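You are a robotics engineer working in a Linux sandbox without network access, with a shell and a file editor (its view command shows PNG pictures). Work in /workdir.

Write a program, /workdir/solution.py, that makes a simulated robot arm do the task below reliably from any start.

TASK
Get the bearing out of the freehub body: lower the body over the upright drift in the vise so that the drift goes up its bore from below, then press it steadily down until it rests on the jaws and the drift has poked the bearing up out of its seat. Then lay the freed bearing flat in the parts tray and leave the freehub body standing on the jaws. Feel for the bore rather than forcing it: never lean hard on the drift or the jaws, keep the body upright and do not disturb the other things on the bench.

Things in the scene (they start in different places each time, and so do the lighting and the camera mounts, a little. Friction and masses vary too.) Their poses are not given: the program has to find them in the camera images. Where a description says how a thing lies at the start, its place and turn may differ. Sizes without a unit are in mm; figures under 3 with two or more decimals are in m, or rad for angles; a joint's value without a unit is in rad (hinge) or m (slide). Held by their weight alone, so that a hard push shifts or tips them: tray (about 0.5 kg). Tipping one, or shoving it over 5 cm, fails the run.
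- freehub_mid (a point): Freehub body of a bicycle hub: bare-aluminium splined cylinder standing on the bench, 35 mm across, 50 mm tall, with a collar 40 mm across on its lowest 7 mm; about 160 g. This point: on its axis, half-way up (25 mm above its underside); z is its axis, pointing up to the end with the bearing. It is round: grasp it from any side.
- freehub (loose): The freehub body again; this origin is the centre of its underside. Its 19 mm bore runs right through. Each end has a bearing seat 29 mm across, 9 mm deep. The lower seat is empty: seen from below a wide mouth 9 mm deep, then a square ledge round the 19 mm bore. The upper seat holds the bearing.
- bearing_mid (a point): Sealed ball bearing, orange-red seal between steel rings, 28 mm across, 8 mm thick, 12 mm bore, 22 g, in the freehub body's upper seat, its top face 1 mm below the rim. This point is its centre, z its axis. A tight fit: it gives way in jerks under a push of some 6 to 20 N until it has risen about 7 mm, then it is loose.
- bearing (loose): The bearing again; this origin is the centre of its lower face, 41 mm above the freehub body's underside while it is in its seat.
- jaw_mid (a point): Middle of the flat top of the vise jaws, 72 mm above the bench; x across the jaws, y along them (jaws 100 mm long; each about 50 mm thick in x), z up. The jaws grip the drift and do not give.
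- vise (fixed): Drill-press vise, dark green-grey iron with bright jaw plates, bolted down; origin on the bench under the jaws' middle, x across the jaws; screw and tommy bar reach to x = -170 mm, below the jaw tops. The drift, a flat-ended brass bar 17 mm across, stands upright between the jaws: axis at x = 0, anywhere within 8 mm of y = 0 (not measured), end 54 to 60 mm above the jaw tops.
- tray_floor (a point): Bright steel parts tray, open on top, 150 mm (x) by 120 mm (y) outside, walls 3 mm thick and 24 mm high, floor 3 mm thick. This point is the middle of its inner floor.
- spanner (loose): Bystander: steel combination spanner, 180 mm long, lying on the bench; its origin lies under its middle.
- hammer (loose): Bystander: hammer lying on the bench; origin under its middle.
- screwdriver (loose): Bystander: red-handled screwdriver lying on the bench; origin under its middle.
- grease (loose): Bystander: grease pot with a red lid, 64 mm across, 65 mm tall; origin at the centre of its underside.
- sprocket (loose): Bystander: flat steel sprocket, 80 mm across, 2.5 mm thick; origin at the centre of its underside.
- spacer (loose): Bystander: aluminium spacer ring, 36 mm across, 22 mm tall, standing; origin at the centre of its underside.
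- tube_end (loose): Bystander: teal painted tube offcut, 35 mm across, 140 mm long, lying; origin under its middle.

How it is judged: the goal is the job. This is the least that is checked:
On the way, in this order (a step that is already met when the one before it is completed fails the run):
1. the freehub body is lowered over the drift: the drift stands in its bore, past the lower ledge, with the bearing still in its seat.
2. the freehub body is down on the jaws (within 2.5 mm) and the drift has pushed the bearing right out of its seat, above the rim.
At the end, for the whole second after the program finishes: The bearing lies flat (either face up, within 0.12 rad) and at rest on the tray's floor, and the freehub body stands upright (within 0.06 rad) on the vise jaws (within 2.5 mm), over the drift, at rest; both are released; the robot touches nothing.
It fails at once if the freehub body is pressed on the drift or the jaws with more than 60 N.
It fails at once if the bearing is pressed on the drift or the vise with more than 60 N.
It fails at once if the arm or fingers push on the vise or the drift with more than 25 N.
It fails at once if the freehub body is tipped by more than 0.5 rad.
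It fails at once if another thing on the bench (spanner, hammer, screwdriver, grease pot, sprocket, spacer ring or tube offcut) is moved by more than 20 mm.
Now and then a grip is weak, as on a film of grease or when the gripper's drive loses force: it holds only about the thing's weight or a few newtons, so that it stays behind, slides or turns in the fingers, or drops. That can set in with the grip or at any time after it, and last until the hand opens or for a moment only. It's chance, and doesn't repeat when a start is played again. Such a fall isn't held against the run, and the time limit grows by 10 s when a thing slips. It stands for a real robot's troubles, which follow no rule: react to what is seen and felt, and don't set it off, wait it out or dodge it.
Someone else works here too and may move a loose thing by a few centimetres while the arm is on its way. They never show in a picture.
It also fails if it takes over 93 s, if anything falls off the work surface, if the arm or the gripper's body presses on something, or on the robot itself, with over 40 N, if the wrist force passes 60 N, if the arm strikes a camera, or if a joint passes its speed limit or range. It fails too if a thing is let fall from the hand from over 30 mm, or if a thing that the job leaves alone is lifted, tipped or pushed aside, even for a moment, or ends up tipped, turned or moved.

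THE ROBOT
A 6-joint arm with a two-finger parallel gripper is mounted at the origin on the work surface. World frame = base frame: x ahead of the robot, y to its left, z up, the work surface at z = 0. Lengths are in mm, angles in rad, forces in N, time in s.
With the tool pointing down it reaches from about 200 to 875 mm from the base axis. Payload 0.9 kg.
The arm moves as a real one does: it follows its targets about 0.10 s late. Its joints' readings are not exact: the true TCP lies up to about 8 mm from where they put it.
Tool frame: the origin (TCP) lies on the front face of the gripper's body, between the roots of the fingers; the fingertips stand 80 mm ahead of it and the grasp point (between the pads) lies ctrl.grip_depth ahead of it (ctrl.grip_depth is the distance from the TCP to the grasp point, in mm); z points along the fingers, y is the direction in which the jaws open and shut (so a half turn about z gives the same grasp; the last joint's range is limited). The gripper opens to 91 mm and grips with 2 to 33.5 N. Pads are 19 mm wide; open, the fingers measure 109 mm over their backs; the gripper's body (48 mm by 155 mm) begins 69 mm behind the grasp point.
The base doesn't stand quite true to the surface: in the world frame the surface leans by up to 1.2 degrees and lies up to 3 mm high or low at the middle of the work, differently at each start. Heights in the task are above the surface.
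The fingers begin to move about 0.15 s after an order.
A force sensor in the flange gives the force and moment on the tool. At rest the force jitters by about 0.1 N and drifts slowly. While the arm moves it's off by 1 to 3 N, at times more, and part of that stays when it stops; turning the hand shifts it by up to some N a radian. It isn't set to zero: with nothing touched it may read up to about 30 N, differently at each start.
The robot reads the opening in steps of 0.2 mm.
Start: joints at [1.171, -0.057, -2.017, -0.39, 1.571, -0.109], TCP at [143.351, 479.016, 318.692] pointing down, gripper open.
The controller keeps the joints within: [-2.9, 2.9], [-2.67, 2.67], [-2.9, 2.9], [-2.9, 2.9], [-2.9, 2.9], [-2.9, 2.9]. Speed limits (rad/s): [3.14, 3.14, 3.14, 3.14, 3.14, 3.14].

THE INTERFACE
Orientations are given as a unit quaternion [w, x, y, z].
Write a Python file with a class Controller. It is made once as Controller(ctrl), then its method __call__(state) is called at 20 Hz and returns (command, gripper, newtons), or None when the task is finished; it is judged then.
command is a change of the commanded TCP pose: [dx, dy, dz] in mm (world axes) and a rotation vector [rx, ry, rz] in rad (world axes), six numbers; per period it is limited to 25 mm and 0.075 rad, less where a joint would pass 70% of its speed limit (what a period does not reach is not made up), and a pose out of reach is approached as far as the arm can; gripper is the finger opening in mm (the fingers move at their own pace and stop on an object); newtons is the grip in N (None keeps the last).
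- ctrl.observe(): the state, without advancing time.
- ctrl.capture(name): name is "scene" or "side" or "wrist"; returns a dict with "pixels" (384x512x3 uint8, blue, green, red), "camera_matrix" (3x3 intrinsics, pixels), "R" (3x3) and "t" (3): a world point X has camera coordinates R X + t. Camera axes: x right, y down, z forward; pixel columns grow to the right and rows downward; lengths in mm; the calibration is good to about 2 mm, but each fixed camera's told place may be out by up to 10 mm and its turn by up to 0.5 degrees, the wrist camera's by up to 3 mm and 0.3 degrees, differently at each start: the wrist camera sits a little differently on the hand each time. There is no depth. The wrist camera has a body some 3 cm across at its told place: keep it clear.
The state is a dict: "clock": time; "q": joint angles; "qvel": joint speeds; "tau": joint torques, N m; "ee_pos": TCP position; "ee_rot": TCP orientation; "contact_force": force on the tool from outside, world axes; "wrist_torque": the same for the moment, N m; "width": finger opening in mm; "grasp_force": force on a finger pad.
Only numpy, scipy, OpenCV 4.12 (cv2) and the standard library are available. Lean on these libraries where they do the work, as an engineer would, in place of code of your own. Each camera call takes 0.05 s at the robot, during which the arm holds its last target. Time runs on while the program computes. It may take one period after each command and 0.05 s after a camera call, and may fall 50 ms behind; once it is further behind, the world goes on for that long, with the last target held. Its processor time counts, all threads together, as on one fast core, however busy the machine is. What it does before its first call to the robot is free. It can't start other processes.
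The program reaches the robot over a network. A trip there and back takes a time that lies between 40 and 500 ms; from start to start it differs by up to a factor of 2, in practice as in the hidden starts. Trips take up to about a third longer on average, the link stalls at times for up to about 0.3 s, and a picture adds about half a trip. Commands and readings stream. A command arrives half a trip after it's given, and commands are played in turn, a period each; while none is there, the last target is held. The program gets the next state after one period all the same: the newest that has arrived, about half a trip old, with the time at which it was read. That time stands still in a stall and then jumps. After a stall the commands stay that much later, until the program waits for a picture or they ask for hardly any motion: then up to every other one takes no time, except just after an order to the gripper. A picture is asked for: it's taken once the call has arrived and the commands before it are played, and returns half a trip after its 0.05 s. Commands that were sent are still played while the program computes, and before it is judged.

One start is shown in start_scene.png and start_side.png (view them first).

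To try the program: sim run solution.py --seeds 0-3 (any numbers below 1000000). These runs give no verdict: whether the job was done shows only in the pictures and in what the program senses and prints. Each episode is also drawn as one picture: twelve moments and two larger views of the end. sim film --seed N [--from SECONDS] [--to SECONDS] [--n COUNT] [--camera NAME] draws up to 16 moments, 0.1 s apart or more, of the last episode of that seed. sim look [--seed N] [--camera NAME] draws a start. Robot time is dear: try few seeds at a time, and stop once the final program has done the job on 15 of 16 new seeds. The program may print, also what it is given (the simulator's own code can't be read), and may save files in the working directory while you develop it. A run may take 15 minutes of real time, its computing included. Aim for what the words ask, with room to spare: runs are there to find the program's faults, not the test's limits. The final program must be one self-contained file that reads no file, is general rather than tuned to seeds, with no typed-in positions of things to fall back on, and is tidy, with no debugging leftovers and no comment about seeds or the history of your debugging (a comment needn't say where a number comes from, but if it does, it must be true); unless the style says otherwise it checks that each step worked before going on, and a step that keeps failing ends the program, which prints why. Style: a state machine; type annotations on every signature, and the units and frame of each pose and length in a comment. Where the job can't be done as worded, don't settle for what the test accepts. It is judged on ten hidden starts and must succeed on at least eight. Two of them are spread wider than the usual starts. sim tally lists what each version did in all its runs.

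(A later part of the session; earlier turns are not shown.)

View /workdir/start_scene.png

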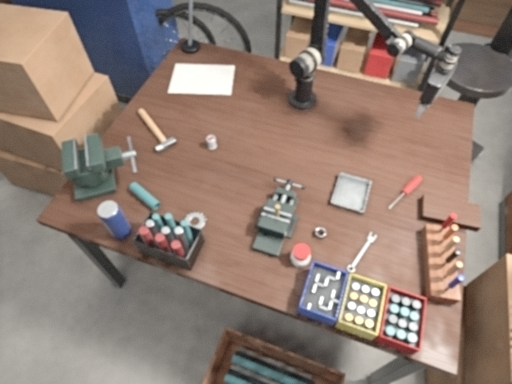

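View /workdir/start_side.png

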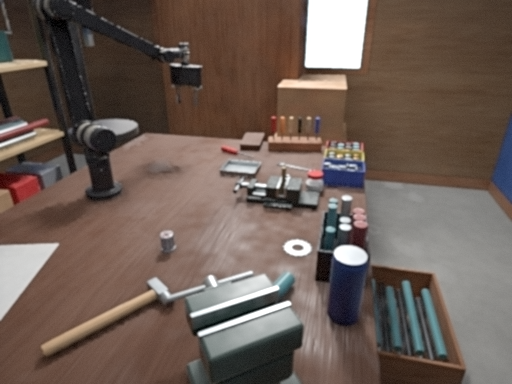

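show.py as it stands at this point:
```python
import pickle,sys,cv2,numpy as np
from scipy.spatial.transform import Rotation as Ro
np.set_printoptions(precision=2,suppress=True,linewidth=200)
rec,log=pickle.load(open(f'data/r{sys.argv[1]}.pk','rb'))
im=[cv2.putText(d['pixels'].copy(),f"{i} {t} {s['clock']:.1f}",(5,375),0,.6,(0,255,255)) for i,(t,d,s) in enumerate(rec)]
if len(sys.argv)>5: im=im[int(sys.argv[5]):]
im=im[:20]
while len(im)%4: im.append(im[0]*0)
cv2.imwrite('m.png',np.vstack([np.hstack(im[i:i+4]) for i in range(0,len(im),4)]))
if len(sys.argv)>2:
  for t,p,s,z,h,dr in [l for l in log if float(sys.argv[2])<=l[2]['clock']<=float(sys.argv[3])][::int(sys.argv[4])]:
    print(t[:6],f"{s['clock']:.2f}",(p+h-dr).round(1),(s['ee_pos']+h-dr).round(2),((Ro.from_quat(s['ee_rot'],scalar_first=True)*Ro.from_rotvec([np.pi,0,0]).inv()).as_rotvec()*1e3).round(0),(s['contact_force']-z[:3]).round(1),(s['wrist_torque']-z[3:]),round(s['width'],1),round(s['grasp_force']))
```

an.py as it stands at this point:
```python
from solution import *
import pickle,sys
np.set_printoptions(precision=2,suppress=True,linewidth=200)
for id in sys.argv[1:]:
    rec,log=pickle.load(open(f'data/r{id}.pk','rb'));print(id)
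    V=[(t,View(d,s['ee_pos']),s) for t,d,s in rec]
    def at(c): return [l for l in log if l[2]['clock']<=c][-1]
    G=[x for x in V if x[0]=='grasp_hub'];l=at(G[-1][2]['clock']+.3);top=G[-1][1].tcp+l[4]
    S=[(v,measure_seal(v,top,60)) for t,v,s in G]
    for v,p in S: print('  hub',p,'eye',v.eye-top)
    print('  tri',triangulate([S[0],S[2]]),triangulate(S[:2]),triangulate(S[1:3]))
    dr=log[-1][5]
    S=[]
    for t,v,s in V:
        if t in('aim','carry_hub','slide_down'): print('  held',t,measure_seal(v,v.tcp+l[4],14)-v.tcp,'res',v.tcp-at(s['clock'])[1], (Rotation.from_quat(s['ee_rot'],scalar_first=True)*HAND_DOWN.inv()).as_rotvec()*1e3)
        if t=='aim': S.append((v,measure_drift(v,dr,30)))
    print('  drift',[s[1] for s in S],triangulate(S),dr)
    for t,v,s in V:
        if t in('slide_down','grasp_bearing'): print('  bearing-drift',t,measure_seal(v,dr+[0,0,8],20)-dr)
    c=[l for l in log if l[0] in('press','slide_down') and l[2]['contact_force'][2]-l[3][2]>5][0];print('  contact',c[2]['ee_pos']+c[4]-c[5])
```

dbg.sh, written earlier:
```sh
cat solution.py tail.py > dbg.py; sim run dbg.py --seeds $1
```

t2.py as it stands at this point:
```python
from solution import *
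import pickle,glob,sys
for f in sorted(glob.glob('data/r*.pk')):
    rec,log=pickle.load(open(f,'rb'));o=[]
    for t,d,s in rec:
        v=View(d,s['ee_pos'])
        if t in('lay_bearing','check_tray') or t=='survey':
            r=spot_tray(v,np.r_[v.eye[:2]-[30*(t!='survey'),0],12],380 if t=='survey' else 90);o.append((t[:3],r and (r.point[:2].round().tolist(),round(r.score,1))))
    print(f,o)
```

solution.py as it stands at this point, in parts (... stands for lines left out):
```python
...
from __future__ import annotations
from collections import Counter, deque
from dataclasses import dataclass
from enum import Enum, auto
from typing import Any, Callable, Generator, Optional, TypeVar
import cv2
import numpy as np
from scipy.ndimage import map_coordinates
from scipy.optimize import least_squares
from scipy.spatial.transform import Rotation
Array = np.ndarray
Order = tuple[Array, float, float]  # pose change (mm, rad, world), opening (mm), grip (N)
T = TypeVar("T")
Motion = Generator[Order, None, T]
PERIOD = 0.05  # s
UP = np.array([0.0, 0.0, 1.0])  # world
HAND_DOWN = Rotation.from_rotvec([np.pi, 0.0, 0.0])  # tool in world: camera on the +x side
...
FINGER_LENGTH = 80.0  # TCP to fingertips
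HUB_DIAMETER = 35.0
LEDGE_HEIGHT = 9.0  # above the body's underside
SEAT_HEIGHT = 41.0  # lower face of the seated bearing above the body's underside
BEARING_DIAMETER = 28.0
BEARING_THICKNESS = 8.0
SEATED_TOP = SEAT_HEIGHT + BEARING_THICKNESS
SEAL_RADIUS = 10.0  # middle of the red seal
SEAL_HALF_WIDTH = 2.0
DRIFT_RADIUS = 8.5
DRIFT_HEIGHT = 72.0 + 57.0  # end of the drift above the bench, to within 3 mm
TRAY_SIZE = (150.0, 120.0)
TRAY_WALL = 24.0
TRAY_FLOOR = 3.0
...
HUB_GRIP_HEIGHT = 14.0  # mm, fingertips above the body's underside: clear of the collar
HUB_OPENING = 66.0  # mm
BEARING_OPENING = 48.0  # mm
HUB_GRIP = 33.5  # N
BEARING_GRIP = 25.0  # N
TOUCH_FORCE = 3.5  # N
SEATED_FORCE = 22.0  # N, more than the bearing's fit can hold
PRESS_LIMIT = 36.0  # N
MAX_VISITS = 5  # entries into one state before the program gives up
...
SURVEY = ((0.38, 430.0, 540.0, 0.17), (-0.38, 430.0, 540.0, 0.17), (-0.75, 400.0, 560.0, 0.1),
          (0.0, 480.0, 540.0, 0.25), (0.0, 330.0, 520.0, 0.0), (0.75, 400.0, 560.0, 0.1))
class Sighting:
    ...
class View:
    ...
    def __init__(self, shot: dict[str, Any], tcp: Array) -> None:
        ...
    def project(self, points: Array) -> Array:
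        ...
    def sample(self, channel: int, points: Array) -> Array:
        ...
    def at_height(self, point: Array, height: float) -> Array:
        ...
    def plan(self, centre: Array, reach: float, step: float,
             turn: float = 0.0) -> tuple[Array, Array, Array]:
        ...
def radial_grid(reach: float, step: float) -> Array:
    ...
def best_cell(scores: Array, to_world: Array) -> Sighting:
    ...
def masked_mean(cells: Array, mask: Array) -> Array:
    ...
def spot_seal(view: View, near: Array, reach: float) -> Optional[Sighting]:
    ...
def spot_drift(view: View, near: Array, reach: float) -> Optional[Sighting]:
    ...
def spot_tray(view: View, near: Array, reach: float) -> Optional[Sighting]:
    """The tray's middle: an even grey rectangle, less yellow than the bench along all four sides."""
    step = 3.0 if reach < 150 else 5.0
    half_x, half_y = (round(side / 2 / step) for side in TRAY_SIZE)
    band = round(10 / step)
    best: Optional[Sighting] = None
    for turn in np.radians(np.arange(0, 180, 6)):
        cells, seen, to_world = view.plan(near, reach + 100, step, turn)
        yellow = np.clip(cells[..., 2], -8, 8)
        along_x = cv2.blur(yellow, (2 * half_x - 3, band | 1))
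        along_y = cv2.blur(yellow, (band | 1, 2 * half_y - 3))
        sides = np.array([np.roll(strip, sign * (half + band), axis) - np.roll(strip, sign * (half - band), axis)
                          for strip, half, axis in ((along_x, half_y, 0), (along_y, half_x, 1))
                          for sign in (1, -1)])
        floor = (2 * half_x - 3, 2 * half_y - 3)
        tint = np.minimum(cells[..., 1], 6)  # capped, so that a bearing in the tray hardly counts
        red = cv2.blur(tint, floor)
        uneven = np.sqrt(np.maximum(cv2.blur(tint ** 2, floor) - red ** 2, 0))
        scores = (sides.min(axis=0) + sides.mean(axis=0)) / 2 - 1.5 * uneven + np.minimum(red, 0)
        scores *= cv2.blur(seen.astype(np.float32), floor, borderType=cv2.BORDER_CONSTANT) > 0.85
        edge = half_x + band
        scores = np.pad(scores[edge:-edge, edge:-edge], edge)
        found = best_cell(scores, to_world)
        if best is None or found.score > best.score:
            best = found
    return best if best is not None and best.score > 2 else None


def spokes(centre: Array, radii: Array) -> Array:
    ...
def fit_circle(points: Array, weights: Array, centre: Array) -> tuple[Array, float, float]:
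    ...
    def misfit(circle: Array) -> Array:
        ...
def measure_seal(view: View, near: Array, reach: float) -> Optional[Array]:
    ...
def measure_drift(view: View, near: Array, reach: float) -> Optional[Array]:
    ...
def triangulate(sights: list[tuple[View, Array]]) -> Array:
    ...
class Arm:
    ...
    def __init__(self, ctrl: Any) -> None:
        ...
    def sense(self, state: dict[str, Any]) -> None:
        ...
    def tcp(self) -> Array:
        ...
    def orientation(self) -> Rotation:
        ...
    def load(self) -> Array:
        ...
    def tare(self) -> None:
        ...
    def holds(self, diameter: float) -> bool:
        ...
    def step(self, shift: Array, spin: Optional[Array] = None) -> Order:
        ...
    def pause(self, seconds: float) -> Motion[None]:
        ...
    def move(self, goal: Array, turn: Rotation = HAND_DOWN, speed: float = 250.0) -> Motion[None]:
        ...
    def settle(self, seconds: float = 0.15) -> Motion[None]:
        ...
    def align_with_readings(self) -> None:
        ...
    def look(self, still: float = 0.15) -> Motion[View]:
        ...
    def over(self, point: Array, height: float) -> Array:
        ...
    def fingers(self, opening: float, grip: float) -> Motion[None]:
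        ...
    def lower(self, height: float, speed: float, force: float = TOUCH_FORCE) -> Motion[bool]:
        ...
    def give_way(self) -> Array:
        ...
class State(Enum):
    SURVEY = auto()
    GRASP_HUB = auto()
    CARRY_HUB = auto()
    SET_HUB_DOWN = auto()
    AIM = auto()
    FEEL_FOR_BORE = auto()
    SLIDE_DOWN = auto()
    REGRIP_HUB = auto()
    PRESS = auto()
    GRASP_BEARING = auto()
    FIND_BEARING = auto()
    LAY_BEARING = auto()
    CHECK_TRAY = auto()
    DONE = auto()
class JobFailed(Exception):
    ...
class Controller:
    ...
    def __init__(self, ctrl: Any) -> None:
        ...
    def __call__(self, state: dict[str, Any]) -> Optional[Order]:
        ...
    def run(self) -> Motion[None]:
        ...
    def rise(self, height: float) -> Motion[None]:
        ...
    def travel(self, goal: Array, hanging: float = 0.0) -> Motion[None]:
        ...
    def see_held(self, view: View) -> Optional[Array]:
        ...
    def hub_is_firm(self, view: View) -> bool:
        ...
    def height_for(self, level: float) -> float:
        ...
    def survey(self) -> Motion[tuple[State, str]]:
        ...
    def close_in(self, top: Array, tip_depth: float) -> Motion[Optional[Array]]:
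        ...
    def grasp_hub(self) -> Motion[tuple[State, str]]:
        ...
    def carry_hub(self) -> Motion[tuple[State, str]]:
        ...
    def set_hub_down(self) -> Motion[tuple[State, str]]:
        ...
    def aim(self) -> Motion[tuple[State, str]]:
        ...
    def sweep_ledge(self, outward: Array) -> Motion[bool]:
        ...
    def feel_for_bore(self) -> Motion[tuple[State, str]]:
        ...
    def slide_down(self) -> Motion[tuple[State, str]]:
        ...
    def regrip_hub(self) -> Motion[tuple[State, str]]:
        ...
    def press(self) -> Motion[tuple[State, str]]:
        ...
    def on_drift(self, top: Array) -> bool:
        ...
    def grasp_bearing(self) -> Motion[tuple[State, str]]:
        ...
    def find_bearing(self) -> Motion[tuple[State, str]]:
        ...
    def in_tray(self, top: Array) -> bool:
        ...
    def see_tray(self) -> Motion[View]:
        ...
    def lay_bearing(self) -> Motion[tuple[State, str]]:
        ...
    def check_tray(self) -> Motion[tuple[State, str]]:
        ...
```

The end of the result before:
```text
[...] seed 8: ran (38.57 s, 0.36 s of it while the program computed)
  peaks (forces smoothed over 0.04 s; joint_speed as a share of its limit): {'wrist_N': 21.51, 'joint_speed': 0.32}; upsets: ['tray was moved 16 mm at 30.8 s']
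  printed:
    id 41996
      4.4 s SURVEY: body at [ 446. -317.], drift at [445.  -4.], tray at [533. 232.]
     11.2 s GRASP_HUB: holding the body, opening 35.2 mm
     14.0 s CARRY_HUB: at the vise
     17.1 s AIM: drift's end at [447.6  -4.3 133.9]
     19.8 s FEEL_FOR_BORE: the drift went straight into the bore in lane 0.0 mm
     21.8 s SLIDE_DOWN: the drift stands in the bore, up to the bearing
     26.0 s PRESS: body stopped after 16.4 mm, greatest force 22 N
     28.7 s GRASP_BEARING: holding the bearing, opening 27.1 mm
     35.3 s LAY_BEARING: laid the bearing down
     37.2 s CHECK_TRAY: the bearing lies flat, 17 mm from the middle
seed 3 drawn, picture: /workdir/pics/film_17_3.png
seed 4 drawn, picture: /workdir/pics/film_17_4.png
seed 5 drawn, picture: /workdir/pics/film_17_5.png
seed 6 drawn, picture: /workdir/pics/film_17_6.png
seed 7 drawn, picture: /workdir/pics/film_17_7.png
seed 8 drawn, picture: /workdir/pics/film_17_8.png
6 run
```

```bash
cd /workdir; python3 show.py 44045 29 33 3 8;  python3 an.py 44351 42268 42288 42253 44045 41996 | grep -E "^[0-9]|bearing-drift|contact|held aim"; sed 's/best.score > 2 else/best.score > -9 else/' solution.py > s2.py; sed 's/from solution/from s2/' t2.py > t3.py; python3 t3.py
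```

View /workdir/m.png

```text
press 29.01 [ 0.1  0.2 -6.2] [ 0.1   0.34 -6.94] [ 0.  2. -0.] [ 0.2 -0.   2.3] [ 0.03 -0.    0.01] 46.7 0
grasp_ 29.16 [0.1 0.2 3.9] [-0.24  0.34 -6.21] [ 0.  2. -0.] [ 1.3 -0.3  1. ] [-0.02 -0.01  0.  ] 48.0 0
grasp_ 29.31 [ 0.1  0.2 24.1] [-1.05  0.4   4.81] [ 1.  4. -0.] [1.1 0.  1.8] [-0.01 -0.02 -0.01] 48.0 0
grasp_ 29.46 [ 0.1  0.2 34.2] [-0.32  0.36 24.48] [ 0.  1. -0.] [0.7 1.6 3.6] [ 0.   -0.03  0.02] 48.0 0
grasp_ 29.61 [ 0.1  0.2 34.2] [-0.04  0.34 33.51] [ 0. -1.  0.] [-0.4  0.4  2.5] [-0.    0.01  0.  ] 48.0 0
grasp_ 29.76 [ 0.1  0.2 34.2] [-0.28  0.34 33.67] [0. 1. 0.] [-0.2 -0.3  1.6] [-0.02  0.03  0.  ] 48.0 0
grasp_ 30.03 [-2.2 -0.2 34.2] [-0.04  0.29 34.01] [0. 0. 0.] [0.2 0.2 1.6] [-0.01  0.02  0.01] 48.0 0
grasp_ 30.18 [-3.  -0.3 34.2] [-1.41  0.07 35.14] [-0. -1.  1.] [-0.2  0.6  2.7] [0.01 0.02 0.01] 48.0 0
grasp_ 30.33 [-3.  -0.3 34.2] [-2.5  -0.11 34.72] [-0. -1.  0.] [-0.  -0.   2.4] [ 0.01 -0.   -0.01] 43.9 0
grasp_ 30.48 [-3.  -0.3 34.2] [-2.74 -0.23 34.48] [-0. -0.  0.] [0.4 0.4 2.7] [0.02 0.01 0.01] 27.1 25
grasp_ 30.63 [-3.  -0.3 34.2] [-2.79 -0.29 34.48] [-0. -1.  0.] [0.5 0.8 2.7] [0.02 0.01 0.01] 27.1 25
grasp_ 30.78 [-3.  -0.3 34.2] [-2.91 -0.34 34.35] [-0. -0. -0.] [-0.   0.1  2.1] [ 0.01 -0.01  0.01] 27.8 1
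grasp_ 30.93 [-3.  -0.3 34.2] [-2.97 -0.36 34.27] [-0. -0. -0.] [0.2 0.4 2. ] [0.01 0.01 0.01] 28.0 1
grasp_ 31.08 [-2.9 -0.2  6.5] [-2.89 -0.19  6.52] [-0. -0. -0.] [0.4 0.5 2.1] [ 0.01 -0.01  0.01] 28.0 1
grasp_ 31.23 [-2.9 -0.2  6.5] [-2.92 -0.19  6.49] [-0. -0. -0.] [0.2 0.3 1.9] [ 0.01 -0.    0.  ] 32.0 0
grasp_ 31.38 [-2.9 -0.2  6.5] [-2.94 -0.19  6.47] [-0. -0. -0.] [0.4 0.4 2.3] [0.01 0.01 0.03] 46.7 0
grasp_ 31.53 [-2.9 -0.2  6.5] [-2.94 -0.19  6.47] [-0. -0. -0.] [0.4 0.2 2.1] [-0.01  0.    0.02] 48.0 0
grasp_ 31.80 [-2.9 -0.2  6.5] [-2.94 -0.19  6.47] [-0. -0. -0.] [0.3 0.4 2. ] [-0.02  0.    0.  ] 48.0 0
grasp_ 31.95 [-2.9 -0.2  6.5] [-2.94 -0.19  6.47] [-0. -0. -0.] [0.4 0.5 2.1] [-0.01 -0.    0.  ] 43.9 0
grasp_ 32.10 [-2.9 -0.2  6.5] [-2.94 -0.19  6.47] [-0. -0. -0.] [0.6 0.2 2.1] [-0.   -0.01  0.  ] 27.1 25
grasp_ 32.25 [-2.9 -0.2  6.5] [-2.94 -0.2   6.47] [-0. -0. -0.] [0.7 0.4 2.2] [-0.   -0.    0.02] 27.1 25
grasp_ 32.40 [-2.9 -0.2  7.5] [-2.99 -0.22  6.55] [-0. -0. -0.] [0.2 0.3 2. ] [0.01 0.   0.01] 27.1 25
grasp_ 32.55 [-2.9 -0.2 15.6] [-3.81 -0.19  7.71] [ 0.  2. -0.] [0.3 0.8 0.6] [0.01 0.03 0.02] 27.1 25
grasp_ 32.70 [-2.9 -0.2 16.5] [-3.45 -0.2  14.7 ] [-0.  0. -0.] [0.6 0.  2.1] [-0.03 -0.02  0.  ] 27.1 25
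grasp_ 32.85 [-2.9 -0.2 16.5] [-3.23 -0.23 16.22] [-0.  0. -0.] [ 0.8 -0.4  1.5] [-0.03 -0.    0.01] 27.1 25
44351
  held aim [ -1.32  -0.92 -47.12] res [-0.01  0.32  0.07] [0.16 0.22 0.43]
  held aim [ -1.23  -0.81 -46.98] res [-0.07  1.46  0.01] [2.31 0.31 1.95]
  bearing-drift slide_down [-0.76 -0.19  5.84]
  bearing-drift grasp_bearing [-2.59 -0.44  5.58]
  bearing-drift grasp_bearing [-3.12 -1.34 15.16]
  contact [ 0.56 -0.15  7.24]
42268
  held aim [  0.3   -0.86 -44.75] res [ 0.11  0.03 -0.03] [-0.19  0.22  0.21]
  held aim [  0.33  -0.92 -44.74] res [ 0.12 -0.28  0.  ] [-1.82  0.08 -0.19]
  bearing-drift slide_down [0.82 0.16 8.43]
  bearing-drift grasp_bearing [-1.61  0.17  8.17]
  bearing-drift grasp_bearing [-1.42 -0.02 18.51]
  contact [0.71 0.14 7.85]
42288
  held aim [ -0.9   -1.82 -46.46] res [-0.01 -0.18 -0.02] [-0.02  0.23 -0.56]
  held aim [ -1.05  -1.83 -46.69] res [-0.01 -0.13  0.  ] [ 0.    0.15 -0.54]
  bearing-drift slide_down [-0.35 -0.07  6.26]
  bearing-drift grasp_bearing [-2.16  0.78  6.23]
  bearing-drift grasp_bearing [-2.82 -0.69 15.48]
  contact [ 0.71 -0.25  6.9 ]
42253
  held aim [ -0.    -1.55 -44.8 ] res [ 0.13  0.09 -0.02] [ 0.23  0.23 -0.01]
  held aim [ -0.17  -1.61 -45.06] res [ 0.11  0.06 -0.02] [ 0.18  0.27 -0.08]
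  bearing-drift slide_down [ 1.28 -0.21  8.92]
  bearing-drift grasp_bearing [-0.76  0.96  9.25]
  bearing-drift grasp_bearing [-1.74 -0.59 18.09]
  contact [ 1.06 -0.21  8.56]
44045
  held aim [ -0.21  -0.18 -45.51] res [-0.   -0.16  0.01] [-0.26 -0.36  0.25]
  held aim [ -0.25  -0.18 -45.61] res [ 0.02 -0.11  0.11] [-0.41 -0.62 -0.2 ]
  bearing-drift slide_down [-0.    0.01  6.92]
  bearing-drift grasp_bearing [-2.89 -0.19  6.53]
  bearing-drift grasp_bearing [-2.99 -0.22  6.55]
  bearing-drift grasp_bearing [-3.24 -0.2  16.25]
  contact [ 0.71 -0.02  7.13]
41996
  held aim [  0.04   0.4  -45.08] res [0.03 0.09 0.15] [-0.34 -0.3   0.28]
  held aim [  0.06   0.46 -45.03] res [ 0.05  0.25 -0.02] [0.29 0.07 0.86]
  bearing-drift slide_down [ 0.6  -0.01  7.85]
  bearing-drift grasp_bearing [-2.11 -0.34  7.94]
  bearing-drift grasp_bearing [-2.97 -0.04 17.05]
  contact [ 0.59 -0.01  7.56]
data/r41996.pk [('sur', ([533.0, 232.0], 10.7)), ('sur', ([530.0, 235.0], 6.0)), ('lay', ([529.0, 230.0], 9.8)), ('che', ([539.0, 246.0], 9.4))]
data/r42248.pk [('sur', ([610.0, -217.0], 2.7)), ('sur', ([610.0, -208.0], 5.4)), ('lay', ([600.0, -208.0], 4.1)), ('che', ([603.0, -216.0], 3.2)), ('che', ([602.0, -216.0], 3.2))]
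data/r42253.pk [('sur', ([408.0, 237.0], 7.9)), ('sur', ([405.0, 245.0], 5.5)), ('lay', ([408.0, 237.0], 5.5)), ('che', ([408.0, 237.0], 5.1))]
data/r42268.pk [('sur', ([496.0, 547.0], 0.4)), ('sur', ([579.0, -371.0], 8.6)), ('lay', ([570.0, -364.0], 7.0)), ('che', ([570.0, -367.0], 6.3))]
data/r42288.pk [('sur', ([407.0, -290.0], 4.8)), ('sur', ([404.0, -294.0], 10.3)), ('lay', ([402.0, -293.0], 10.4)), ('che', ([405.0, -293.0], 10.3))]
data/r42961.pk [('sur', ([476.0, 396.0], 4.3)), ('sur', ([49.0, -480.0], 0.3)), ('lay', ([488.0, 381.0], 6.2)), ('che', ([488.0, 391.0], 5.0)), ('che', ([488.0, 391.0], 5.7))]
data/r44045.pk [('sur', ([458.0, -271.0], 1.6)), ('sur', ([456.0, -272.0], 7.0)), ('lay', ([458.0, -269.0], 7.4)), ('che', ([457.0, -271.0], 5.8))]
data/r44351.pk [('sur', ([465.0, 331.0], 7.6)), ('sur', ([459.0, 321.0], 0.6)), ('lay', ([448.0, 351.0], 7.9)), ('che', ([450.0, 349.0], 7.3))]
```

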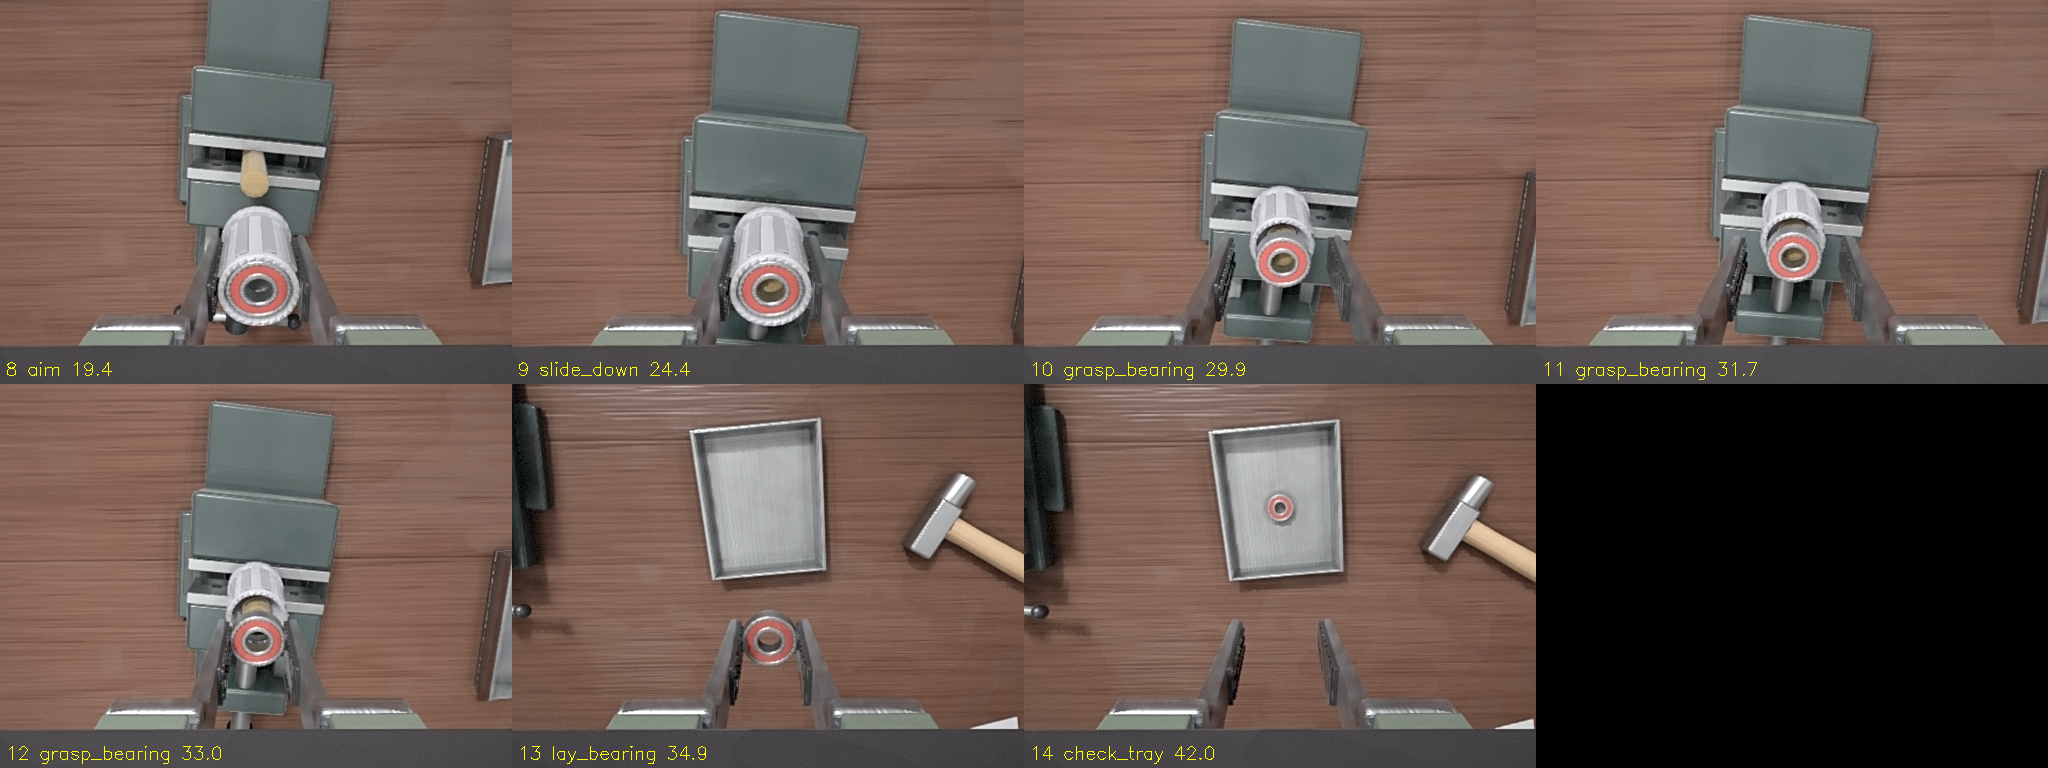

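```bash
cd /workdir; sed -i 's/best.score > 2 else/best.score > 1.5 else/' solution.py; cat > f.sh <<'E'
grep -vE "SURVEY: body|at the vise|AIM: drift|lane 0.0|stands in the bore|holding the|laid the|printed|drawn"
E
sh dbg.sh 9-18 | tee o1.txt | sh f.sh
```

```text
seed 9: ran (41.66 s, 0.4 s of it while the program computed)
  peaks (forces smoothed over 0.04 s; joint_speed as a share of its limit): {'wrist_N': 22.6, 'joint_speed': 0.32}; upsets: ['tray was moved 22 mm at 33.6 s']
    id 42262
     28.0 s PRESS: body stopped after 22.9 mm, greatest force 24 N
     40.3 s CHECK_TRAY: the bearing lies flat, 22 mm from the middle
seed 10: ran (39.6 s, 0.38 s of it while the program computed)
  peaks (forces smoothed over 0.04 s; joint_speed as a share of its limit): {'wrist_N': 20.73, 'joint_speed': 0.32}
    id 42250
     27.3 s PRESS: body stopped after 14.9 mm, greatest force 22 N
     38.2 s CHECK_TRAY: the bearing lies flat, 2 mm from the middle
seed 11: ran (40.48 s, 0.38 s of it while the program computed)
  peaks (forces smoothed over 0.04 s; joint_speed as a share of its limit): {'wrist_N': 20.27, 'joint_speed': 0.32}
    id 44319
     20.8 s FEEL_FOR_BORE: felt the bore [-3.1  0.4] mm off
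     27.8 s PRESS: body stopped after 14.4 mm, greatest force 22 N
     39.1 s CHECK_TRAY: the bearing lies flat, 6 mm from the middle
seed 12: ran (38.77 s, 0.4 s of it while the program computed)
  peaks (forces smoothed over 0.04 s; joint_speed as a share of its limit): {'wrist_N': 20.18, 'joint_speed': 0.33}
    id 44053
     26.7 s PRESS: body stopped after 15.5 mm, greatest force 22 N
     37.4 s CHECK_TRAY: the bearing lies flat, 1 mm from the middle
seed 13: ran (41.93 s, 0.36 s of it while the program computed)
  peaks (forces smoothed over 0.04 s; joint_speed as a share of its limit): {'wrist_N': 20.97, 'joint_speed': 0.32}; upsets: ['tray was moved 32 mm at 32.6 s']
    id 41966
     28.8 s PRESS: body stopped after 14.9 mm, greatest force 22 N
     40.5 s CHECK_TRAY: the bearing lies flat, 4 mm from the middle
seed 14: ran (40.7 s, 0.35 s of it while the program computed)
  peaks (forces smoothed over 0.04 s; joint_speed as a share of its limit): {'wrist_N': 20.69, 'joint_speed': 0.32}
    id 44328
     27.9 s PRESS: body stopped after 16.9 mm, greatest force 22 N
     39.3 s CHECK_TRAY: the bearing lies flat, 4 mm from the middle
seed 15: ran (52.43 s, 0.38 s of it while the program computed)
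  peaks (forces smoothed over 0.04 s; joint_speed as a share of its limit): {'wrist_N': 35.81, 'joint_speed': 0.32}
    id 42861
     27.1 s PRESS: the fingers slid down the body
     33.6 s PRESS: the fingers slid down the body
     40.1 s PRESS: body stopped after 0.7 mm, greatest force 36 N
     51.0 s CHECK_TRAY: the bearing lies flat, 3 mm from the middle
seed 16: ran (40.13 s, 0.37 s of it while the program computed)
  peaks (forces smoothed over 0.04 s; joint_speed as a share of its limit): {'wrist_N': 22.38, 'joint_speed': 0.32}; upsets: ['tray was moved 20 mm at 30.7 s']
    id 42609
     27.2 s PRESS: body stopped after 17.9 mm, greatest force 22 N
     38.7 s CHECK_TRAY: the bearing lies flat, 4 mm from the middle
seed 17: ran (38.86 s, 0.36 s of it while the program computed)
  peaks (forces smoothed over 0.04 s; joint_speed as a share of its limit): {'wrist_N': 20.71, 'joint_speed': 0.32}
    id 43070
     26.3 s PRESS: body stopped after 16.2 mm, greatest force 22 N
     37.5 s CHECK_TRAY: the bearing lies flat, 1 mm from the middle
seed 18: ran (40.25 s, 0.36 s of it while the program computed)
  peaks (forces smoothed over 0.04 s; joint_speed as a share of its limit): {'wrist_N': 22.49, 'joint_speed': 0.32}; upsets: ['tray was moved 35 mm at 31.3 s']
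    id 44340
     27.6 s PRESS: body stopped after 16.3 mm, greatest force 22 N
     38.9 s CHECK_TRAY: the bearing lies flat, 1 mm from the middle
10 run
```

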